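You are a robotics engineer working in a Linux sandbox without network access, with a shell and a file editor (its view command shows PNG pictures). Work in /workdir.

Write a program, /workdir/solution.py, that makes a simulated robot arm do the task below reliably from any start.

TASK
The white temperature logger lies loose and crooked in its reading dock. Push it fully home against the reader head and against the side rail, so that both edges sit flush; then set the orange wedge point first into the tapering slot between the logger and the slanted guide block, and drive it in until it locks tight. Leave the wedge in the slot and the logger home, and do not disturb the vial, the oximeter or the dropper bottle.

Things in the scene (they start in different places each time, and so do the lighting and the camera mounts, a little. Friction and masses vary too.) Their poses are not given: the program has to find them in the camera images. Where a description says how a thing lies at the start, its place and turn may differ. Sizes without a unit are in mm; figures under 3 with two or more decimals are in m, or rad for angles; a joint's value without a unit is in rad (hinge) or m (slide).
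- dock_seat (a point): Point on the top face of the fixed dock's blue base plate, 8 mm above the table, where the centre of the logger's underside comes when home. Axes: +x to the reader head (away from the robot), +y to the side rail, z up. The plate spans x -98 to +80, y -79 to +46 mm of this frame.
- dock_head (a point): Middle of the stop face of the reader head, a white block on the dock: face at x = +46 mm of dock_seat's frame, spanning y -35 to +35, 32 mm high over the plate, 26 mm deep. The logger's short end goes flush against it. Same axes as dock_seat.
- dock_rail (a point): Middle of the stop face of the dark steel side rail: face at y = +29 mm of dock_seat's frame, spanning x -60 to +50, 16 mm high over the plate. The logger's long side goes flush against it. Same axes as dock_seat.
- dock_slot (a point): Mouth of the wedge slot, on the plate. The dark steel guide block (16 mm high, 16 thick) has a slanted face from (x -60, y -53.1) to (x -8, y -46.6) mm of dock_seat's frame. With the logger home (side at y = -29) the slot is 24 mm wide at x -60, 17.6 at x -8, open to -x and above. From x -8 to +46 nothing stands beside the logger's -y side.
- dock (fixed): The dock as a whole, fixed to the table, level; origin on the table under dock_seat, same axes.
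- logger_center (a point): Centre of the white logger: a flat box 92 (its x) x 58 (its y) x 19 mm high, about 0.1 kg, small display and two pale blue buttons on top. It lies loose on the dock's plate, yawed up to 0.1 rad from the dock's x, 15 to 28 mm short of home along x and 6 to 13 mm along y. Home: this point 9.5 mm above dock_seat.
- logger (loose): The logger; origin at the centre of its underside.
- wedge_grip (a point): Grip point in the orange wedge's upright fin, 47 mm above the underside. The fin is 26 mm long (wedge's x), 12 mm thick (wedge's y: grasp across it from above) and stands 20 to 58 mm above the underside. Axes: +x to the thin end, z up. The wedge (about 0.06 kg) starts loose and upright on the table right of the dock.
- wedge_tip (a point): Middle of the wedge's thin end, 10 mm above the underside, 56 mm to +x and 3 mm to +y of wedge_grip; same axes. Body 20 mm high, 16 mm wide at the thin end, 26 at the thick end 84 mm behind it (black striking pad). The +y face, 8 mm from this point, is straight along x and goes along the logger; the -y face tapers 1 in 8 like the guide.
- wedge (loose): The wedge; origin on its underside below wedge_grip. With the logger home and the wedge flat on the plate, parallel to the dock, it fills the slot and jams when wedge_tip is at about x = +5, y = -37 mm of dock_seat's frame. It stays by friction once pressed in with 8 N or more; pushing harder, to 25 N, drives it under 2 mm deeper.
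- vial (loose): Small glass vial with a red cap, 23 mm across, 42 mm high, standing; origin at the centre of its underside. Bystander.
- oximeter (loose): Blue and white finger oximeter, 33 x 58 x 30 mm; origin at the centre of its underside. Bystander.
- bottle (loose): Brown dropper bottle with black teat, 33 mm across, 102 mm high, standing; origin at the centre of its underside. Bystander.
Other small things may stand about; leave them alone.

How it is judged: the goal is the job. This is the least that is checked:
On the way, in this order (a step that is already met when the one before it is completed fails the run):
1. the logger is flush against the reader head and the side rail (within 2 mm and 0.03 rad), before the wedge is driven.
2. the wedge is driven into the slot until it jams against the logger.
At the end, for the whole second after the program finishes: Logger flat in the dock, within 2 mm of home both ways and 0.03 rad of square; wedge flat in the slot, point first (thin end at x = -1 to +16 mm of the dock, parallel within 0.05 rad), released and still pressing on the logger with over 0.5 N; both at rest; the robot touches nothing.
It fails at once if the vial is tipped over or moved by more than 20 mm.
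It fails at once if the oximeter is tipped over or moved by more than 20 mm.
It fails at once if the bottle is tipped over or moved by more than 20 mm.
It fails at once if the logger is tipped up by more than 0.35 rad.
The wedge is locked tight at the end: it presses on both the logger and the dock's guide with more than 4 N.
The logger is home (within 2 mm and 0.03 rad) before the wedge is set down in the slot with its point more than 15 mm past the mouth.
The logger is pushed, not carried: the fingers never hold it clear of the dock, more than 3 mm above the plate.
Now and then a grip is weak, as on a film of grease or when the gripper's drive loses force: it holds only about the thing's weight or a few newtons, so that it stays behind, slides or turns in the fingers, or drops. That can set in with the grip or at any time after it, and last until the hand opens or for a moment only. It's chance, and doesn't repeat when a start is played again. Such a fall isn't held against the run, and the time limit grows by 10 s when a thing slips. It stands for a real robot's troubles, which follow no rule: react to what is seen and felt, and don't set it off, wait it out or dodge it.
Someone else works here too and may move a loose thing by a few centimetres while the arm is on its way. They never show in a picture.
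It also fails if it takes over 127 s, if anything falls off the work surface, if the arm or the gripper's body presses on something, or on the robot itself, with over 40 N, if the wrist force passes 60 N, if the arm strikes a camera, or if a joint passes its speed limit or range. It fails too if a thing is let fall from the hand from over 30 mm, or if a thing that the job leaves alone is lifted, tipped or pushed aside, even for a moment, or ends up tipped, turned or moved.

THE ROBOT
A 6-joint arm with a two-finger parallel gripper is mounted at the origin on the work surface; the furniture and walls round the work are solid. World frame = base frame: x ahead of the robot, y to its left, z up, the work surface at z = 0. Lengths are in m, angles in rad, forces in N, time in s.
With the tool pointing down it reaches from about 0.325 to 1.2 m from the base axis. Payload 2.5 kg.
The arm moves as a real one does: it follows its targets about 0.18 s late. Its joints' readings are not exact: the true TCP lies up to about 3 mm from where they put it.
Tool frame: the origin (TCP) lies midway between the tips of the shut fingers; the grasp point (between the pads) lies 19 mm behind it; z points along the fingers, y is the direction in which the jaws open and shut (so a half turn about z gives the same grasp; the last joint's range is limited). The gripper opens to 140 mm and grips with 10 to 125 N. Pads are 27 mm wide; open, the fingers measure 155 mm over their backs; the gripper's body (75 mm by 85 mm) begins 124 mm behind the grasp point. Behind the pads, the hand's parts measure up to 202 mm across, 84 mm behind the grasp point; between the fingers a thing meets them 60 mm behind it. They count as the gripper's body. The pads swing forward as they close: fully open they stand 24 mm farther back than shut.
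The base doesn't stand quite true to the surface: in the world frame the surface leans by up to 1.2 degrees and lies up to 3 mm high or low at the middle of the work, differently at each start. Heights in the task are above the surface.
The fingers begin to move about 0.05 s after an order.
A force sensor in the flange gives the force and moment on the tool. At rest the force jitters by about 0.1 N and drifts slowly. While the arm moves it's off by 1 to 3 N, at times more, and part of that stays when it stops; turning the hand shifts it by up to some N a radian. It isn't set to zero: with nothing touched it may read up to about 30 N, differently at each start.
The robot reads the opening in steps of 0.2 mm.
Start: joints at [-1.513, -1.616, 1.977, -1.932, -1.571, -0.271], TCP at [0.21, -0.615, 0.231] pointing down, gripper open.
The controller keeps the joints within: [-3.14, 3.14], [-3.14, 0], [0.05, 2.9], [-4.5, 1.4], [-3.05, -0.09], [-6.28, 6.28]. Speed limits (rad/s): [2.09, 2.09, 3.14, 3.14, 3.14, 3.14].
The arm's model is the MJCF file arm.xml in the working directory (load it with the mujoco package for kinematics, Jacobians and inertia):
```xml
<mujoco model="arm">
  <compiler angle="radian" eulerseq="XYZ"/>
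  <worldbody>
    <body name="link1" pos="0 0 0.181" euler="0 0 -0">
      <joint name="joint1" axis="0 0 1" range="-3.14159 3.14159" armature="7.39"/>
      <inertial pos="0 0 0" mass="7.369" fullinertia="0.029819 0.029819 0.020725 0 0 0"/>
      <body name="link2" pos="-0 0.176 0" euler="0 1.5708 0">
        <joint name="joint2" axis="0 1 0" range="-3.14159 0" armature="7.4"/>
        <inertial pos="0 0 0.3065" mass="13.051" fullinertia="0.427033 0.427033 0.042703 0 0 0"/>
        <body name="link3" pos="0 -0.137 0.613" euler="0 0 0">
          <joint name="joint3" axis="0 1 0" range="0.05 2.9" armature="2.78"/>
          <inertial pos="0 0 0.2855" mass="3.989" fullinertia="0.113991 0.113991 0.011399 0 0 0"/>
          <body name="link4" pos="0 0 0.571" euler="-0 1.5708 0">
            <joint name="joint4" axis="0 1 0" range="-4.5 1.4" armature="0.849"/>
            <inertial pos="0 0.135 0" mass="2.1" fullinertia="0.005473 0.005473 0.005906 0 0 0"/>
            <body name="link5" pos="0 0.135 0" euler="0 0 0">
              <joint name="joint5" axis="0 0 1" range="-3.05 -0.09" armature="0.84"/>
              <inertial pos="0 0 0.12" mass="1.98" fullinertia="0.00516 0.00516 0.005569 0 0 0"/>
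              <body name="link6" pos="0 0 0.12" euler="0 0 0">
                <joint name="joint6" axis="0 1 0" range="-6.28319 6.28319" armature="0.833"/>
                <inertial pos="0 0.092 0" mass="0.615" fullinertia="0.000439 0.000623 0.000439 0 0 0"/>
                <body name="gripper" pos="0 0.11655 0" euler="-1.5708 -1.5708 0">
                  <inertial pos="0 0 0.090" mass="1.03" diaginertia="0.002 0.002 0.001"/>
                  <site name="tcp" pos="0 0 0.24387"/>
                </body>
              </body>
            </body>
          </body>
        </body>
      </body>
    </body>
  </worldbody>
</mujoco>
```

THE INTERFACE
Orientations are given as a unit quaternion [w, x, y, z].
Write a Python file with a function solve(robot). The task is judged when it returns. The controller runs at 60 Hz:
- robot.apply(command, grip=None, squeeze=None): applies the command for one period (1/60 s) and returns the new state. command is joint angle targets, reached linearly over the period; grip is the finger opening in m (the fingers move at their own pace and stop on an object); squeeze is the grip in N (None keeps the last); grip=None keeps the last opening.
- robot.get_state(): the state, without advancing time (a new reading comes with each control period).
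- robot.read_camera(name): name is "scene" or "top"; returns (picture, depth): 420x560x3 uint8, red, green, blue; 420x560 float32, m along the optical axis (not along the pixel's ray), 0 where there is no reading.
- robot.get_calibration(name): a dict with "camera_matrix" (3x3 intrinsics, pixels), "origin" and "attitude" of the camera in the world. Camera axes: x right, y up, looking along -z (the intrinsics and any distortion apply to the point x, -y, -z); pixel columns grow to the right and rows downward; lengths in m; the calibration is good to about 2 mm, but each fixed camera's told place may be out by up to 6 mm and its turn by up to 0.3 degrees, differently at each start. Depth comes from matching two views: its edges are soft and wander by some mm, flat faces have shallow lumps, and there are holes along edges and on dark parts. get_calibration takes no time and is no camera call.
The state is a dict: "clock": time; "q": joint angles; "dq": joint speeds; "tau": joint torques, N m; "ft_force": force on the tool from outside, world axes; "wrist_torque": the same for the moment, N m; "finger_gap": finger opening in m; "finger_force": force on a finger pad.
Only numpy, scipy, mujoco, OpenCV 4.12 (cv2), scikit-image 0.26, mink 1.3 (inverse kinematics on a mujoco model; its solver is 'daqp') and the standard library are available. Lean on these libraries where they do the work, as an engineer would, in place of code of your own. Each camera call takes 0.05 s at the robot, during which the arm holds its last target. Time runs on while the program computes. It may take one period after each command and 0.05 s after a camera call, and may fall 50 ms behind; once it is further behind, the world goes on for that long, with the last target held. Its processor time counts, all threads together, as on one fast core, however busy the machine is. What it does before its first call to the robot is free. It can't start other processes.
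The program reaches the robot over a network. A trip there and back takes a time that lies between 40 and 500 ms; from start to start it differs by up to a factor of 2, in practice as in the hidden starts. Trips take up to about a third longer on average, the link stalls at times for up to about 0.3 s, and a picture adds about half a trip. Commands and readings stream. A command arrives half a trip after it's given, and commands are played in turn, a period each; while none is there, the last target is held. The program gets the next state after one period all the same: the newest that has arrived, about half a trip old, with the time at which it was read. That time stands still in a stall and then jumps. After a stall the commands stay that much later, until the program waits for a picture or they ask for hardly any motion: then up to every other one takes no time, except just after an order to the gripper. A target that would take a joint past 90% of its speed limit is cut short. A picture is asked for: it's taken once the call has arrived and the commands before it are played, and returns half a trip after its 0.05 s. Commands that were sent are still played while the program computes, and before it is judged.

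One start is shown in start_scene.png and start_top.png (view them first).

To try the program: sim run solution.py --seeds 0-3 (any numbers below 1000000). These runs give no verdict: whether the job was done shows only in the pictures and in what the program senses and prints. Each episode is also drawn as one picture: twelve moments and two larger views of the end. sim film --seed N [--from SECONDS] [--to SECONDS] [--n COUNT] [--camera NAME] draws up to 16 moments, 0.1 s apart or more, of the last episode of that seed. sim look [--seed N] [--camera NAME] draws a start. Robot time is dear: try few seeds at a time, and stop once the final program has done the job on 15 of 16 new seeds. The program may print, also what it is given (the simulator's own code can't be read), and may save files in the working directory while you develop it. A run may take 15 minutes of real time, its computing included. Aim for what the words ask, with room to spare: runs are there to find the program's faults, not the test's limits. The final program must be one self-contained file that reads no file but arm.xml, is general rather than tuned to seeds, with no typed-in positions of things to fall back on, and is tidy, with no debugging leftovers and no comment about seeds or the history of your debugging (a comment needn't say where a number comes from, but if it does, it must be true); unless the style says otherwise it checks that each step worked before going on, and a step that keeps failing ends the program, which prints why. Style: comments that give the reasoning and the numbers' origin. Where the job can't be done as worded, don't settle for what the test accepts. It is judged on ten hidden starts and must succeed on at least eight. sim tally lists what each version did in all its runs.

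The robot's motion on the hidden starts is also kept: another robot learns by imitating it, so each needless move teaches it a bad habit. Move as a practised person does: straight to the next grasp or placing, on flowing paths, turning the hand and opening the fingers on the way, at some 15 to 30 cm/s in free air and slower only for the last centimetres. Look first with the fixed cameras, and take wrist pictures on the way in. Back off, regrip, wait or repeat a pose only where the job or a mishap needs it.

```bash
cd /workdir; ls -la; cat arm.xml | head -5; sim --help; nproc; python -V
```

View /workdir/start_scene.png

View /workdir/start_top.png

```text
total 616
drwxr-xr-x  3 agent agent   4096 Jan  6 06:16 .
drwxr-xr-x 23 root  root    4096 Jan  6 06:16 ..
-rw-r--r--  1 agent agent   1916 Jan  1  1970 arm.xml
drwxr-xr-x  2 agent agent   4096 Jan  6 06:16 pics
-rw-r--r--  1 agent agent 347516 Jan  1  1970 start_scene.png
-rw-r--r--  1 agent agent 262981 Jan  1  1970 start_top.png
<mujoco model="arm">
  <compiler angle="radian" eulerseq="XYZ"/>
  <worldbody>
    <body name="link1" pos="0 0 0.181" euler="0 0 -0">
      <joint name="joint1" axis="0 0 1" range="-3.14159 3.14159" armature="7.39"/>
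usage: sim [-h] {run,look,film,tally} ...

positional arguments:
  {run,look,film,tally}

options:
  -h, --help            show this help message and exit
4
Python 3.13.15
```

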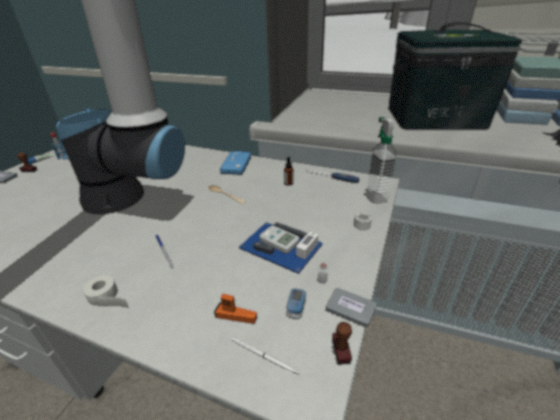

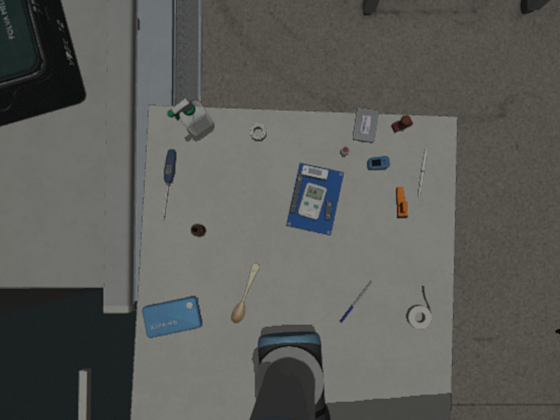

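```bash
cd /workdir; for c in run look film tally; do sim $c --help; done; ls pics
mkdir -p data
cat > cap.py <<'E'
import numpy as np, pickle, os, time
def solve(robot):
    d={}
    s=robot.get_state(); print(s)
    for n in ('top','scene'):
        d[n]=[robot.read_camera(n) for _ in range(3)]
        d[n+'_cal']=robot.get_calibration(n); print(d[n+'_cal'])
        print(robot.get_state()['clock'])
    for i in range(20):
        s=robot.apply(s['q'] if i==0 else q0) if i==0 else robot.apply(q0)
        if i==0:q0=s['q'].copy()
        print(s['clock'],s['ft_force'])
    k=len(os.listdir('data'))
    pickle.dump(d,open(f'data/c{time.time():.3f}.pkl','wb'))
E
sim run cap.py --seeds 0-3; ls data pics
```

```text
usage: sim run [-h] [--seeds SEEDS] [--film] program

positional arguments:
  program

options:
  -h, --help     show this help message and exit
  --seeds SEEDS
  --film
usage: sim look [-h] [--seed SEED] [--camera CAMERA]

options:
  -h, --help       show this help message and exit
  --seed SEED
  --camera CAMERA
usage: sim film [-h] [--seed SEED] [--from START] [--to STOP] [--n N]
                [--camera CAMERA]

options:
  -h, --help       show this help message and exit
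  --seed SEED
  --from START
  --to STOP
  --n N
  --camera CAMERA
usage: sim tally [-h] [program]

positional arguments:
  program

options:
  -h, --help  show this help message and exit
seed 0: ran (4.62 s)
  peaks (forces smoothed over 0.04 s; joint_speed as a share of its limit): {'wrist_N': 0.05, 'joint_speed': 0.0}
  printed:
    {'clock': 0.0, 'q': array([-1.51300874, -1.61630461,  1.97741651, -1.93189679, -1.57079994,
           -0.27102248]), 'dq': array([ 6.22575592e-04, -3.29549567e-05, -1.04095537e-03, -5.73502956e-05,
           -4.10373078e-04, -3.68807531e-06]), 'tau': array([-3.57847149e-01, -3.91972218e+01, -4.49175077e+01, -4.32199230e+00,
           -4.14520012e-03,  8.80574385e-03]), 'ft_force': array([  4.80360703,   9.19126365, -15.39273351]), 'wrist_torque': array([ 0.30857325, -0.01623905,  0.08770846]), 'finger_force': 0.0, 'finger_gap': 0.13992}
    {'camera_matrix': array([[542.28941413,   0.        , 283.12825468],
           [  0.        , 542.28941413, 208.03106282],
           [  0.        ,   0.        ,   1.        ]]), 'origin': array([0.48365238, 0.01165111, 1.47832561]), 'attitude': array([ 0.70750371,  0.02790342, -0.02104547, -0.70584487])}
    1.2583
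    {'camera_matrix': array([[328.94974465,   0.        , 279.92519504],
           [  0.        , 328.94974465, 209.15960431],
           [  0.        ,   0.        ,   1.        ]]), 'origin': array([ 0.83011818, -0.66488008,  0.52723602]), 'attitude': array([0.86275069, 0.4684219 , 0.09969754, 0.16218065])}
    2.6417
    2.6583 [  4.89112397   9.37455464 -15.2289123 ]
    2.6917 [  4.96989894   9.35729372 -15.4867312 ]
    2.7083 [  4.77297613   9.16484281 -15.20254306]
    2.725 [  4.69440767   9.28094004 -15.77874191]
    2.7417 [  4.83541223   9.09499887 -15.50101432]
    2.7667 [  5.0060481    9.57602397 -15.43577627]
    2.7833 [  5.25205117   9.22052075 -15.85989978]
    2.8 [  5.10484839   9.25059271 -15.33737127]
    2.8167 [  5.19680716   8.99759124 -15.52620421]
    2.8333 [  5.01869922   9.21129992 -15.28132574]
    2.85 [  4.60827541   9.14708909 -15.49132252]
    2.8667 [  4.59251163   9.21588006 -15.25995814]
    2.8833 [  4.79536633   9.17261931 -15.41367063]
    2.9 [  5.16158823   9.10944142 -15.43059999]
    2.9 [  5.16158823   9.10944142 -15.43059999]
    2.9 [  5.16158823   9.10944142 -15.43059999]
    2.9083 [  4.88712791   8.90082989 -15.25842368]
    2.925 [  5.16896275   9.13900572 -15.56164287]
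    2.9417 [  5.1725693    9.30293983 -15.38364237]
    2.9583 [  4.98403828   9.47783999 -15.54934747]
seed 1: ran (4.46 s)
  peaks (forces smoothed over 0.04 s; joint_speed as a share of its limit): {'wrist_N': 0.03, 'joint_speed': 0.0}
  printed:
    {'clock': 0.0, 'q': array([-1.51299827, -1.61629494,  1.97740177, -1.93190712, -1.57079703,
           -0.27099479]), 'dq': array([ 0.00015932,  0.00012662, -0.00010196, -0.00020374,  0.00192567,
            0.00025587]), 'tau': array([ 7.11389234e-01, -4.01194297e+01, -4.47074891e+01, -4.29270495e+00,
            6.05174075e-02,  2.08984675e-02]), 'ft_force': array([ 1.35732974, -8.79172413, -3.9700184 ]), 'wrist_torque': array([0.03250199, 0.0028685 , 0.02062246]), 'finger_force': 0.0, 'finger_gap': 0.13992}
    {'camera_matrix': array([[542.28941413,   0.        , 283.12825468],
           [  0.        , 542.28941413, 208.03106282],
           [  0.        ,   0.        ,   1.        ]]), 'origin': array([0.50728708, 0.01902837, 1.47215207]), 'attitude': array([-0.70023386, -0.00833947,  0.01304732,  0.71374559])}
    1.225
    {'camera_matrix': array([[328.94974465,   0.        , 279.92519504],
           [  0.        , 328.94974465, 209.15960431],
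           [  0.        ,   0.        ,   1.        ]]), 'origin': array([ 0.85493008, -0.63999969,  0.53075139]), 'attitude': array([0.86890701, 0.46063774, 0.09173139, 0.15620127])}
    2.5583
    2.575 [ 1.4088037  -8.8103801  -3.88897945]
    2.5917 [ 1.39469392 -8.5992271  -4.06701203]
    2.6083 [ 1.31996668 -8.47277854 -4.03782454]
    2.625 [ 1.16785087 -8.64347219 -4.17081493]
    2.65 [ 1.21669128 -8.57681525 -3.79858243]
    2.6667 [ 1.3997319  -8.83083084 -4.08252012]
    2.6833 [ 1.72119338 -8.79829749 -3.86530817]
    2.7 [ 1.19922968 -8.60587313 -3.83193825]
    2.7083 [ 1.33175284 -8.91325775 -3.68793714]
    2.7167 [ 1.4028439  -8.65332809 -3.96765086]
    2.7333 [ 1.09763214 -8.67823029 -4.09888584]
    2.75 [ 1.64219773 -8.91511705 -4.00804874]
    2.7667 [ 1.35528892 -8.84918012 -3.88507165]
    2.7917 [ 1.45892671 -8.85745779 -4.08246449]
    2.8083 [ 1.44763837 -8.73706361 -3.78926295]
    2.825 [ 1.58483621 -8.71297274 -3.97883883]
    2.8417 [ 1.28607377 -8.59469051 -3.90988055]
    2.8583 [ 1.17833644 -8.62247305 -4.46691933]
    2.875 [ 1.37781652 -8.64695666 -4.01008994]
    2.8917 [ 1.34235301 -8.97762447 -3.77078626]
seed 2: ran (5.07 s)
  peaks (forces smoothed over 0.04 s; joint_speed as a share of its limit): {'wrist_N': 0.04, 'joint_speed': 0.0}
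  printed:
    {'clock': 0.0, 'q': array([-1.51298389, -1.61629464,  1.97740859, -1.93189765, -1.57080847,
           -0.2709863 ]), 'dq': array([-4.29908688e-04, -3.83423240e-04,  7.29168164e-04,  8.74416483e-05,
            1.13185727e-03, -8.67532926e-04]), 'tau': array([-6.00545796e-01, -3.90412084e+01, -4.49640432e+01, -4.32920109e+00,
           -1.16272074e-02, -1.59721675e-02]), 'ft_force': array([ -0.35952224,  -3.3260021 , -13.21745845]), 'wrist_torque': array([ 0.07278029, -0.19849544,  0.04949845]), 'finger_force': 0.0, 'finger_gap': 0.13992}
    {'camera_matrix': array([[542.28941413,   0.        , 283.12825468],
           [  0.        , 542.28941413, 208.03106282],
           [  0.        ,   0.        ,   1.        ]]), 'origin': array([ 0.46391164, -0.01091423,  1.49878814]), 'attitude': array([-0.69594669, -0.03121252,  0.01871329,  0.71717069])}
    1.4833
    {'camera_matrix': array([[328.94974465,   0.        , 279.92519504],
           [  0.        , 328.94974465, 209.15960431],
           [  0.        ,   0.        ,   1.        ]]), 'origin': array([ 0.82338165, -0.66670707,  0.53167642]), 'attitude': array([0.86551441, 0.4623598 , 0.08324834, 0.17371797])}
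    3.05
    3.0667 [ -0.06852374  -3.26659605 -13.25464912]
    3.0833 [ -0.28939647  -3.45834721 -12.89726792]
    3.1 [ -0.55227161  -3.23457012 -13.38408944]
    3.15 [  0.1008148   -3.2668083  -13.12798566]
    3.1667 [ -0.09529131  -3.13432677 -13.2869902 ]
    3.1833 [ -0.2787312   -3.26650087 -13.12429536]
    3.2 [ -0.37021285  -3.31325639 -13.04755028]
    3.2 [ -0.37021285  -3.31325639 -13.04755028]
    3.2 [ -0.37021285  -3.31325639 -13.04755028]
    3.2083 [ -0.27175278  -3.60962364 -13.36404621]
    3.225 [ -0.52039459  -3.63785735 -13.06122786]
    3.2417 [ -0.40978815  -3.51232501 -13.12223391]
    3.2583 [ -0.14754692  -3.39919882 -13.41005633]
    3.275 [ -0.62411599  -3.45451236 -13.301123  ]
    3.3083 [ -0.17772614  -3.64038326 -13.26489368]
    3.325 [ -0.29052931  -3.54098515 -12.7604443 ]
    3.3417 [ -0.13820864  -3.65700815 -13.00798573]
    3.3583 [ -0.29272326  -3.47357959 -12.99127606]
    3.375 [ -0.29970079  -3.38493526 -12.93231131]
    3.3917 [ -0.243377    -3.53630716 -13.13623938]
seed 3: ran (5.13 s)
  peaks (forces smoothed over 0.04 s; joint_speed as a share of its limit): {'wrist_N': 0.02, 'joint_speed': 0.0}
  printed:
    {'clock': 0.0, 'q': array([-1.51299413, -1.6162965 ,  1.9773982 , -1.93189908, -1.57078268,
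           -0.27100021]), 'dq': array([-3.44170774e-04,  2.74056353e-04, -4.31216854e-04,  7.96240136e-04,
           -9.05523773e-04,  4.14131017e-05]), 'tau': array([-9.46895144e-01, -3.97958763e+01, -4.48033327e+01, -4.28173256e+00,
           -3.82123506e-02, -3.24768491e-03]), 'ft_force': array([4.34727333, 0.01058819, 0.4608037 ]), 'wrist_torque': array([-0.01193804, -0.05454143,  0.04224819]), 'finger_force': 0.0, 'finger_gap': 0.13992}
    {'camera_matrix': array([[542.28941413,   0.        , 283.12825468],
           [  0.        , 542.28941413, 208.03106282],
           [  0.        ,   0.        ,   1.        ]]), 'origin': array([4.54801620e-01, 8.70571705e-04, 1.49039341e+00]), 'attitude': array([-0.70211136, -0.02898901,  0.02316226,  0.7110997 ])}
    1.5333
    {'camera_matrix': array([[328.94974465,   0.        , 279.92519504],
           [  0.        , 328.94974465, 209.15960431],
           [  0.        ,   0.        ,   1.        ]]), 'origin': array([ 0.82402854, -0.65072296,  0.54394456]), 'attitude': array([0.86267299, 0.46521404, 0.07546984, 0.18350889])}
    3.1333
    3.1667 [ 4.37336489 -0.13342182  0.3493152 ]
    3.1833 [ 4.71914406 -0.13295625  0.53316047]
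    3.2 [4.48515922 0.25799778 0.39376112]
    3.2167 [ 4.2920958  -0.27050967  0.69229114]
    3.2333 [ 4.02292353 -0.30387784  0.11679152]
    3.2417 [ 4.28459923 -0.16443505  0.13882325]
    3.25 [4.48260665 0.37485447 0.28239339]
    3.2667 [4.58787005 0.04224423 0.72027857]
    3.2833 [ 4.14472537 -0.12570645  0.36847866]
    3.3 [ 4.4043668  -0.10715389  0.28603588]
    3.3167 [4.42896252 0.21097887 0.44335974]
    3.3417 [ 4.10506051 -0.34755152  0.0090022 ]
    3.3583 [ 4.38717768 -0.19056107  0.30812583]
    3.375 [ 4.50916909 -0.22859367  0.6402768 ]
    3.3917 [ 4.13574844 -0.05489111  0.42183976]
    3.4083 [ 4.39728037 -0.30761088  0.35480401]
    3.425 [ 4.43646371  0.10158708 -0.03519091]
    3.4417 [ 4.18276152 -0.22603674  0.57650861]
    3.4583 [ 4.17303792 -0.07732206  0.25093834]
    3.475 [4.64238112 0.26462488 0.05152132]
seed 0 drawn, picture: /workdir/pics/film_4_0.png
seed 1 drawn, picture: /workdir/pics/film_4_1.png
seed 2 drawn, picture: /workdir/pics/film_4_2.png
seed 3 drawn, picture: /workdir/pics/film_4_3.png
4 run
data:
c1799216231.953.pkl
c1799216231.989.pkl
c1799216232.130.pkl
c1799216232.205.pkl

pics:
film_4_0.png
film_4_1.png
film_4_2.png
film_4_3.png
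```

```bash
cd /workdir; cat > view.py <<'E'
import pickle,glob,cv2,numpy as np
from scipy.spatial.transform import Rotation as Ro
def cloud(dep,cal):
    K=cal['camera_matrix'];R=Ro.from_quat(cal['attitude'],scalar_first=True).as_matrix()
    v,u=np.mgrid[:420,:560]
    p=np.stack([(u-K[0,2])/K[0,0],-(v-K[1,2])/K[1,1],-np.ones_like(u)],-1)*dep[...,None]
    return p@R.T+cal['origin']
if __name__=='__main__':
  rows=[]
  for f in sorted(glob.glob('data/c*.pkl')):
    d=pickle.load(open(f,'rb'));row=[]
    for n in('top','scene'):
        im,dep=d[n][0];P=cloud(dep,d[n+'_cal'])
        hsv=cv2.cvtColor(im,cv2.COLOR_RGB2HSV)
        m=((abs(hsv[...,0]-110.)<8)&(hsv[...,1]>150)&(dep>0)&(abs(P[...,2])<.04)).astype('u1')
        k,l,st,c=cv2.connectedComponentsWithStats(cv2.dilate(m,np.ones((5,5))));i=1+st[1:,4].argmax();x,y=c[i].astype(int)
        print(f,n,np.median(P[(l==i)&(m>0)],0), np.std((d[n][0][1]-d[n][1][1])[(l==i)&(m>0)&(d[n][1][1]>0)]))
        s=np.s_[y-45:y+45,x-55:x+55]
        row.append(cv2.resize(im[s][...,::-1],None,fx=4,fy=4,interpolation=cv2.INTER_NEAREST))
        z=cv2.applyColorMap(np.clip((P[s][...,2]+.015)/.06*255,0,255).astype('u1'),cv2.COLORMAP_TURBO);z[dep[s]==0]=0
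        row.append(cv2.resize(z,None,fx=4,fy=4,interpolation=cv2.INTER_NEAREST))
    rows.append(np.hstack(row))
  cv2.imwrite('v.png',np.vstack(rows))
E
python view.py
```

View /workdir/v.png

View /workdir/pics/film_4_1.png

```text
data/c1799216231.953.pkl top [ 0.5684355  -0.06565869  0.01102747] 0.0054477006
Traceback (most recent call last):
  File "/workdir/view.py", line 16, in <module>
    k,l,st,c=cv2.connectedComponentsWithStats(cv2.dilate(m,np.ones((5,5))));i=1+st[1:,4].argmax();x,y=c[i].astype(int)
                                                                                ~~~~~~~~~~~~~~~^^
ValueError: attempt to get argmax of an empty sequence
```

```text
The path /workdir/v.png does not exist. Please provide a valid path.
```

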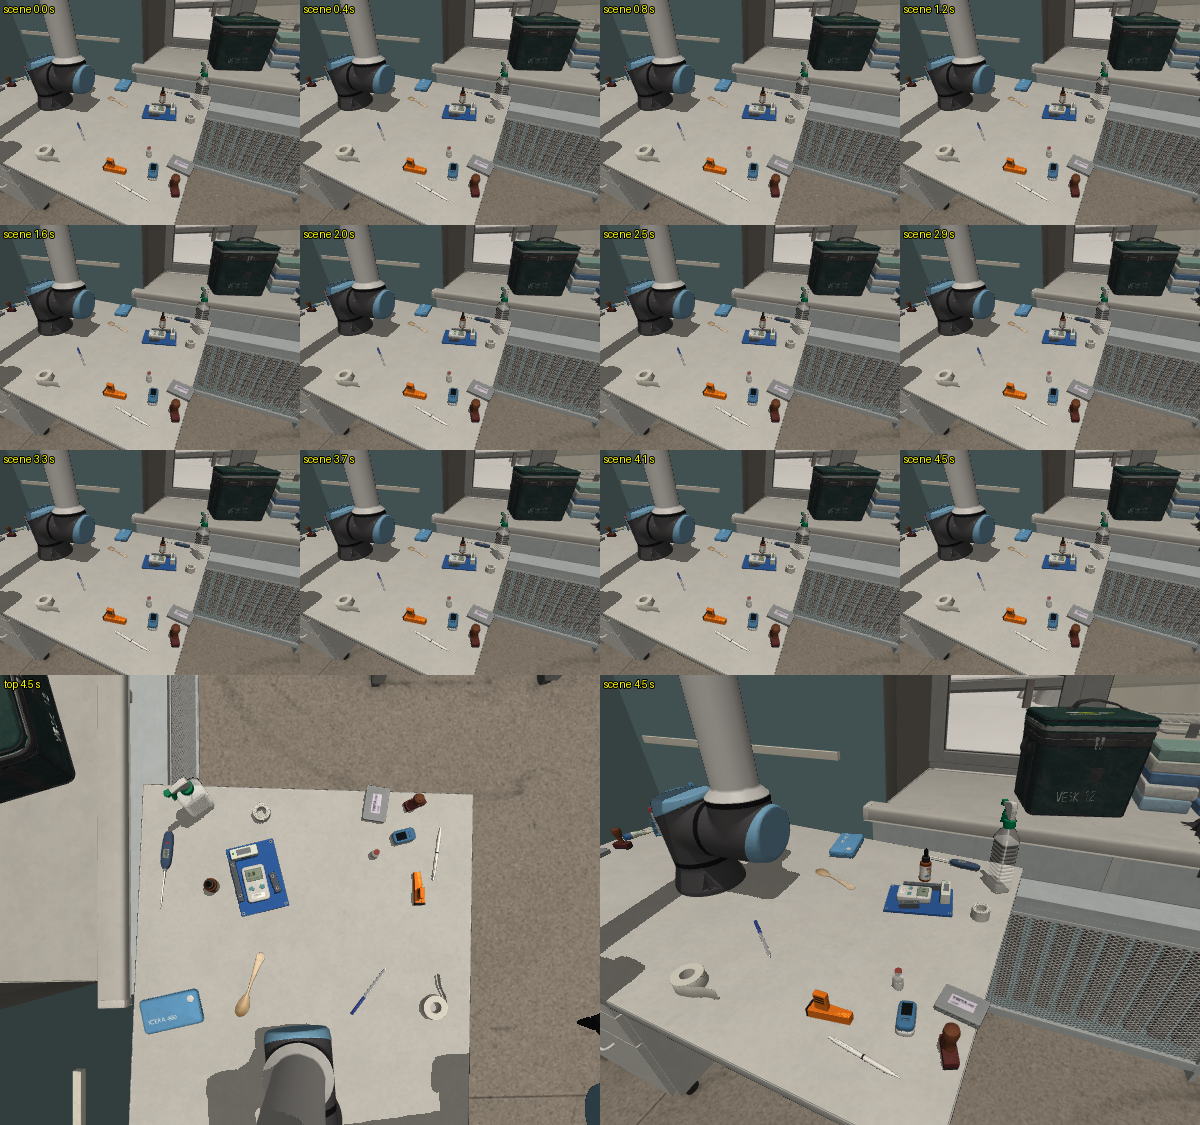

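```bash
cd /workdir; cat > v2.py <<'E'
from view import *
rows=[]
for f in sorted(glob.glob('data/c*.pkl'))[:2]:
    d=pickle.load(open(f,'rb'))
    for n in('top','scene'):
        im,dep=d[n][0];P=cloud(dep,d[n+'_cal'])
        z=cv2.applyColorMap(np.clip((P[...,2]+.03)/.09*255,0,255).astype('u1'),cv2.COLORMAP_TURBO);z[dep==0]=0
        rows.append(np.hstack([im[...,::-1],z]))
cv2.imwrite('v.png',np.vstack([np.hstack(rows[:2]),np.hstack(rows[2:])]))
E
python v2.py
```

View /workdir/v.png

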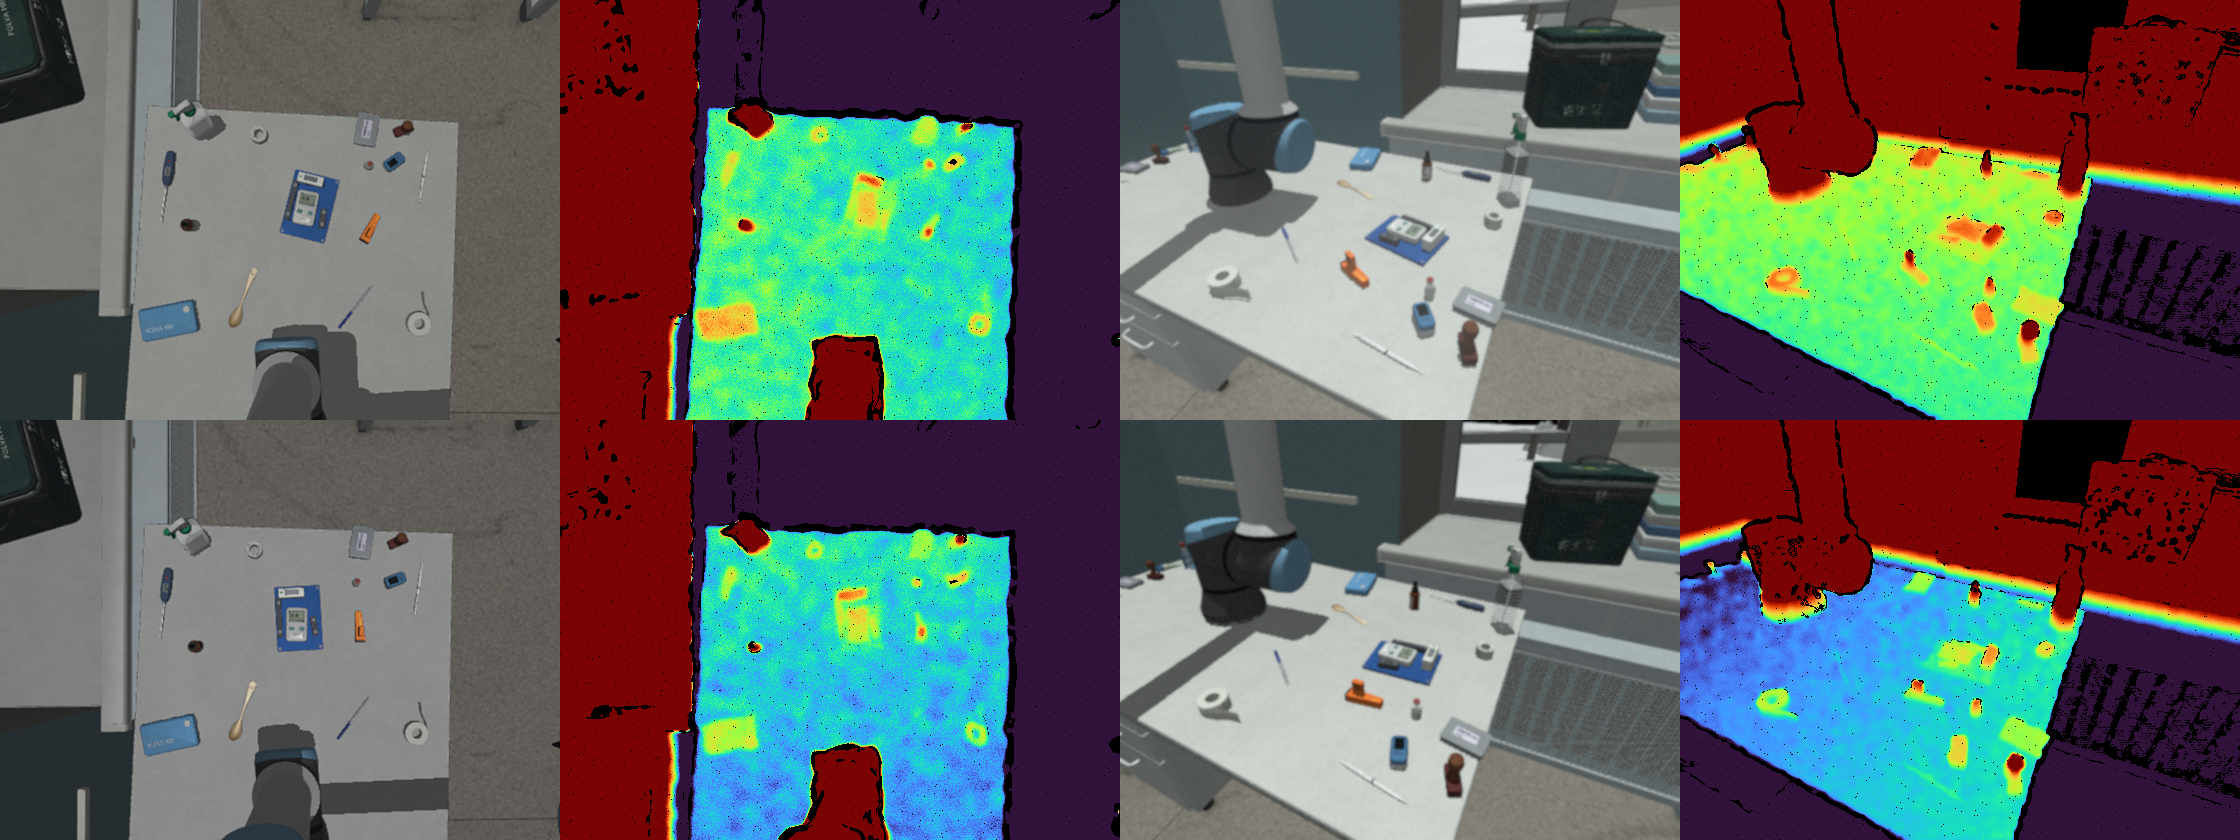

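```bash
cd /workdir; cat > v3.py <<'E'
from view import *
def proj(p,cal):
    K=cal['camera_matrix'];R=Ro.from_quat(cal['attitude'],scalar_first=True).as_matrix()
    c=(p-cal['origin'])@R
    return np.array([K[0,2]+K[0,0]*c[0]/-c[2],K[1,2]+K[1,1]*c[1]/c[2]])
rows=[]
for f in sorted(glob.glob('data/c*.pkl')):
    d=pickle.load(open(f,'rb'));row=[]
    im,dep=d['top'][0];P=cloud(dep,d['top_cal'])
    hsv=cv2.cvtColor(im,cv2.COLOR_RGB2HSV)
    for h in(110,12):
        m=((abs(hsv[...,0]-1.*h)<8)&(hsv[...,1]>150)&(dep>0)&(abs(P[...,2])<.06)&(hsv[...,2]>80)).astype('u1')
        k,l,st,c=cv2.connectedComponentsWithStats(cv2.dilate(m,np.ones((5,5))));i=1+st[1:,4].argmax()
        p=np.median(P[(l==i)&(m>0)],0);print(p,np.median(hsv[(l==i)&(m>0)],0))
        for n in('top','scene'):
            x,y=proj(p,d[n+'_cal']).astype(int);w=45 if h==110 else 28
            row.append(cv2.resize(d[n][0][0][y-40:y+40,x-w:x+w,::-1],None,fx=6,fy=6,interpolation=cv2.INTER_CUBIC))
    rows.append(np.hstack(row))
    for n in('top','scene'):
        P=cloud(d[n][0][1],d[n+'_cal']).reshape(-1,3);P=P[(P[:,0]>.3)&(P[:,0]<.75)&(abs(P[:,1])<.4)&(abs(P[:,2])<.04)]
        k=np.ones(len(P),bool);A=np.c_[P[:,0]-.55,P[:,1],np.ones(len(P))]
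        for _ in range(6):
            c=np.linalg.lstsq(A[k],P[k,2],rcond=None)[0];r=P[:,2]-A@c;k=abs(r)<2*r[k].std()
        print(n,c,r[k].std())
cv2.imwrite('v.png',np.vstack(rows))
E
python v3.py
```

View /workdir/v.png

```text
[ 0.56637387 -0.06570956  0.01099525] [108. 171. 126.]
[ 0.52843256 -0.20600307  0.01796719] [ 13. 197. 185.]
top [-0.0014103   0.01109476  0.00206673] 0.0034560725584360085
scene [-0.00320342  0.01490181  0.01268535] 0.0013598700183933311
[ 0.59977832 -0.05464353  0.00678688] [109. 174. 136.]
[ 0.56588165 -0.19308522  0.01437446] [ 12. 187. 196.]
top [ 0.01658038  0.00277136 -0.0029026 ] 0.0035035684532103662
scene [ 0.02293512  0.00278552 -0.00526828] 0.0013998152915752095
[0.6150147  0.09384532 0.00443301] [108. 168. 115.]
[ 0.57506732 -0.29461043  0.00999387] [ 13.  198.  168.5]
top [-0.01725612  0.00120328 -0.00319163] 0.0034005588209843987
scene [-0.01516633  0.00188573  0.00029325] 0.0013552851216789416
[0.5147268  0.02670867 0.0119623 ] [108. 170. 112.]
[ 0.54478703 -0.18503994  0.022609  ] [ 13.  203.  182.5]
top [0.00561941 0.01606059 0.00190088] 0.0034072181598569606
scene [ 0.00401729  0.01798826 -0.00511644] 0.0013811552641430835
```

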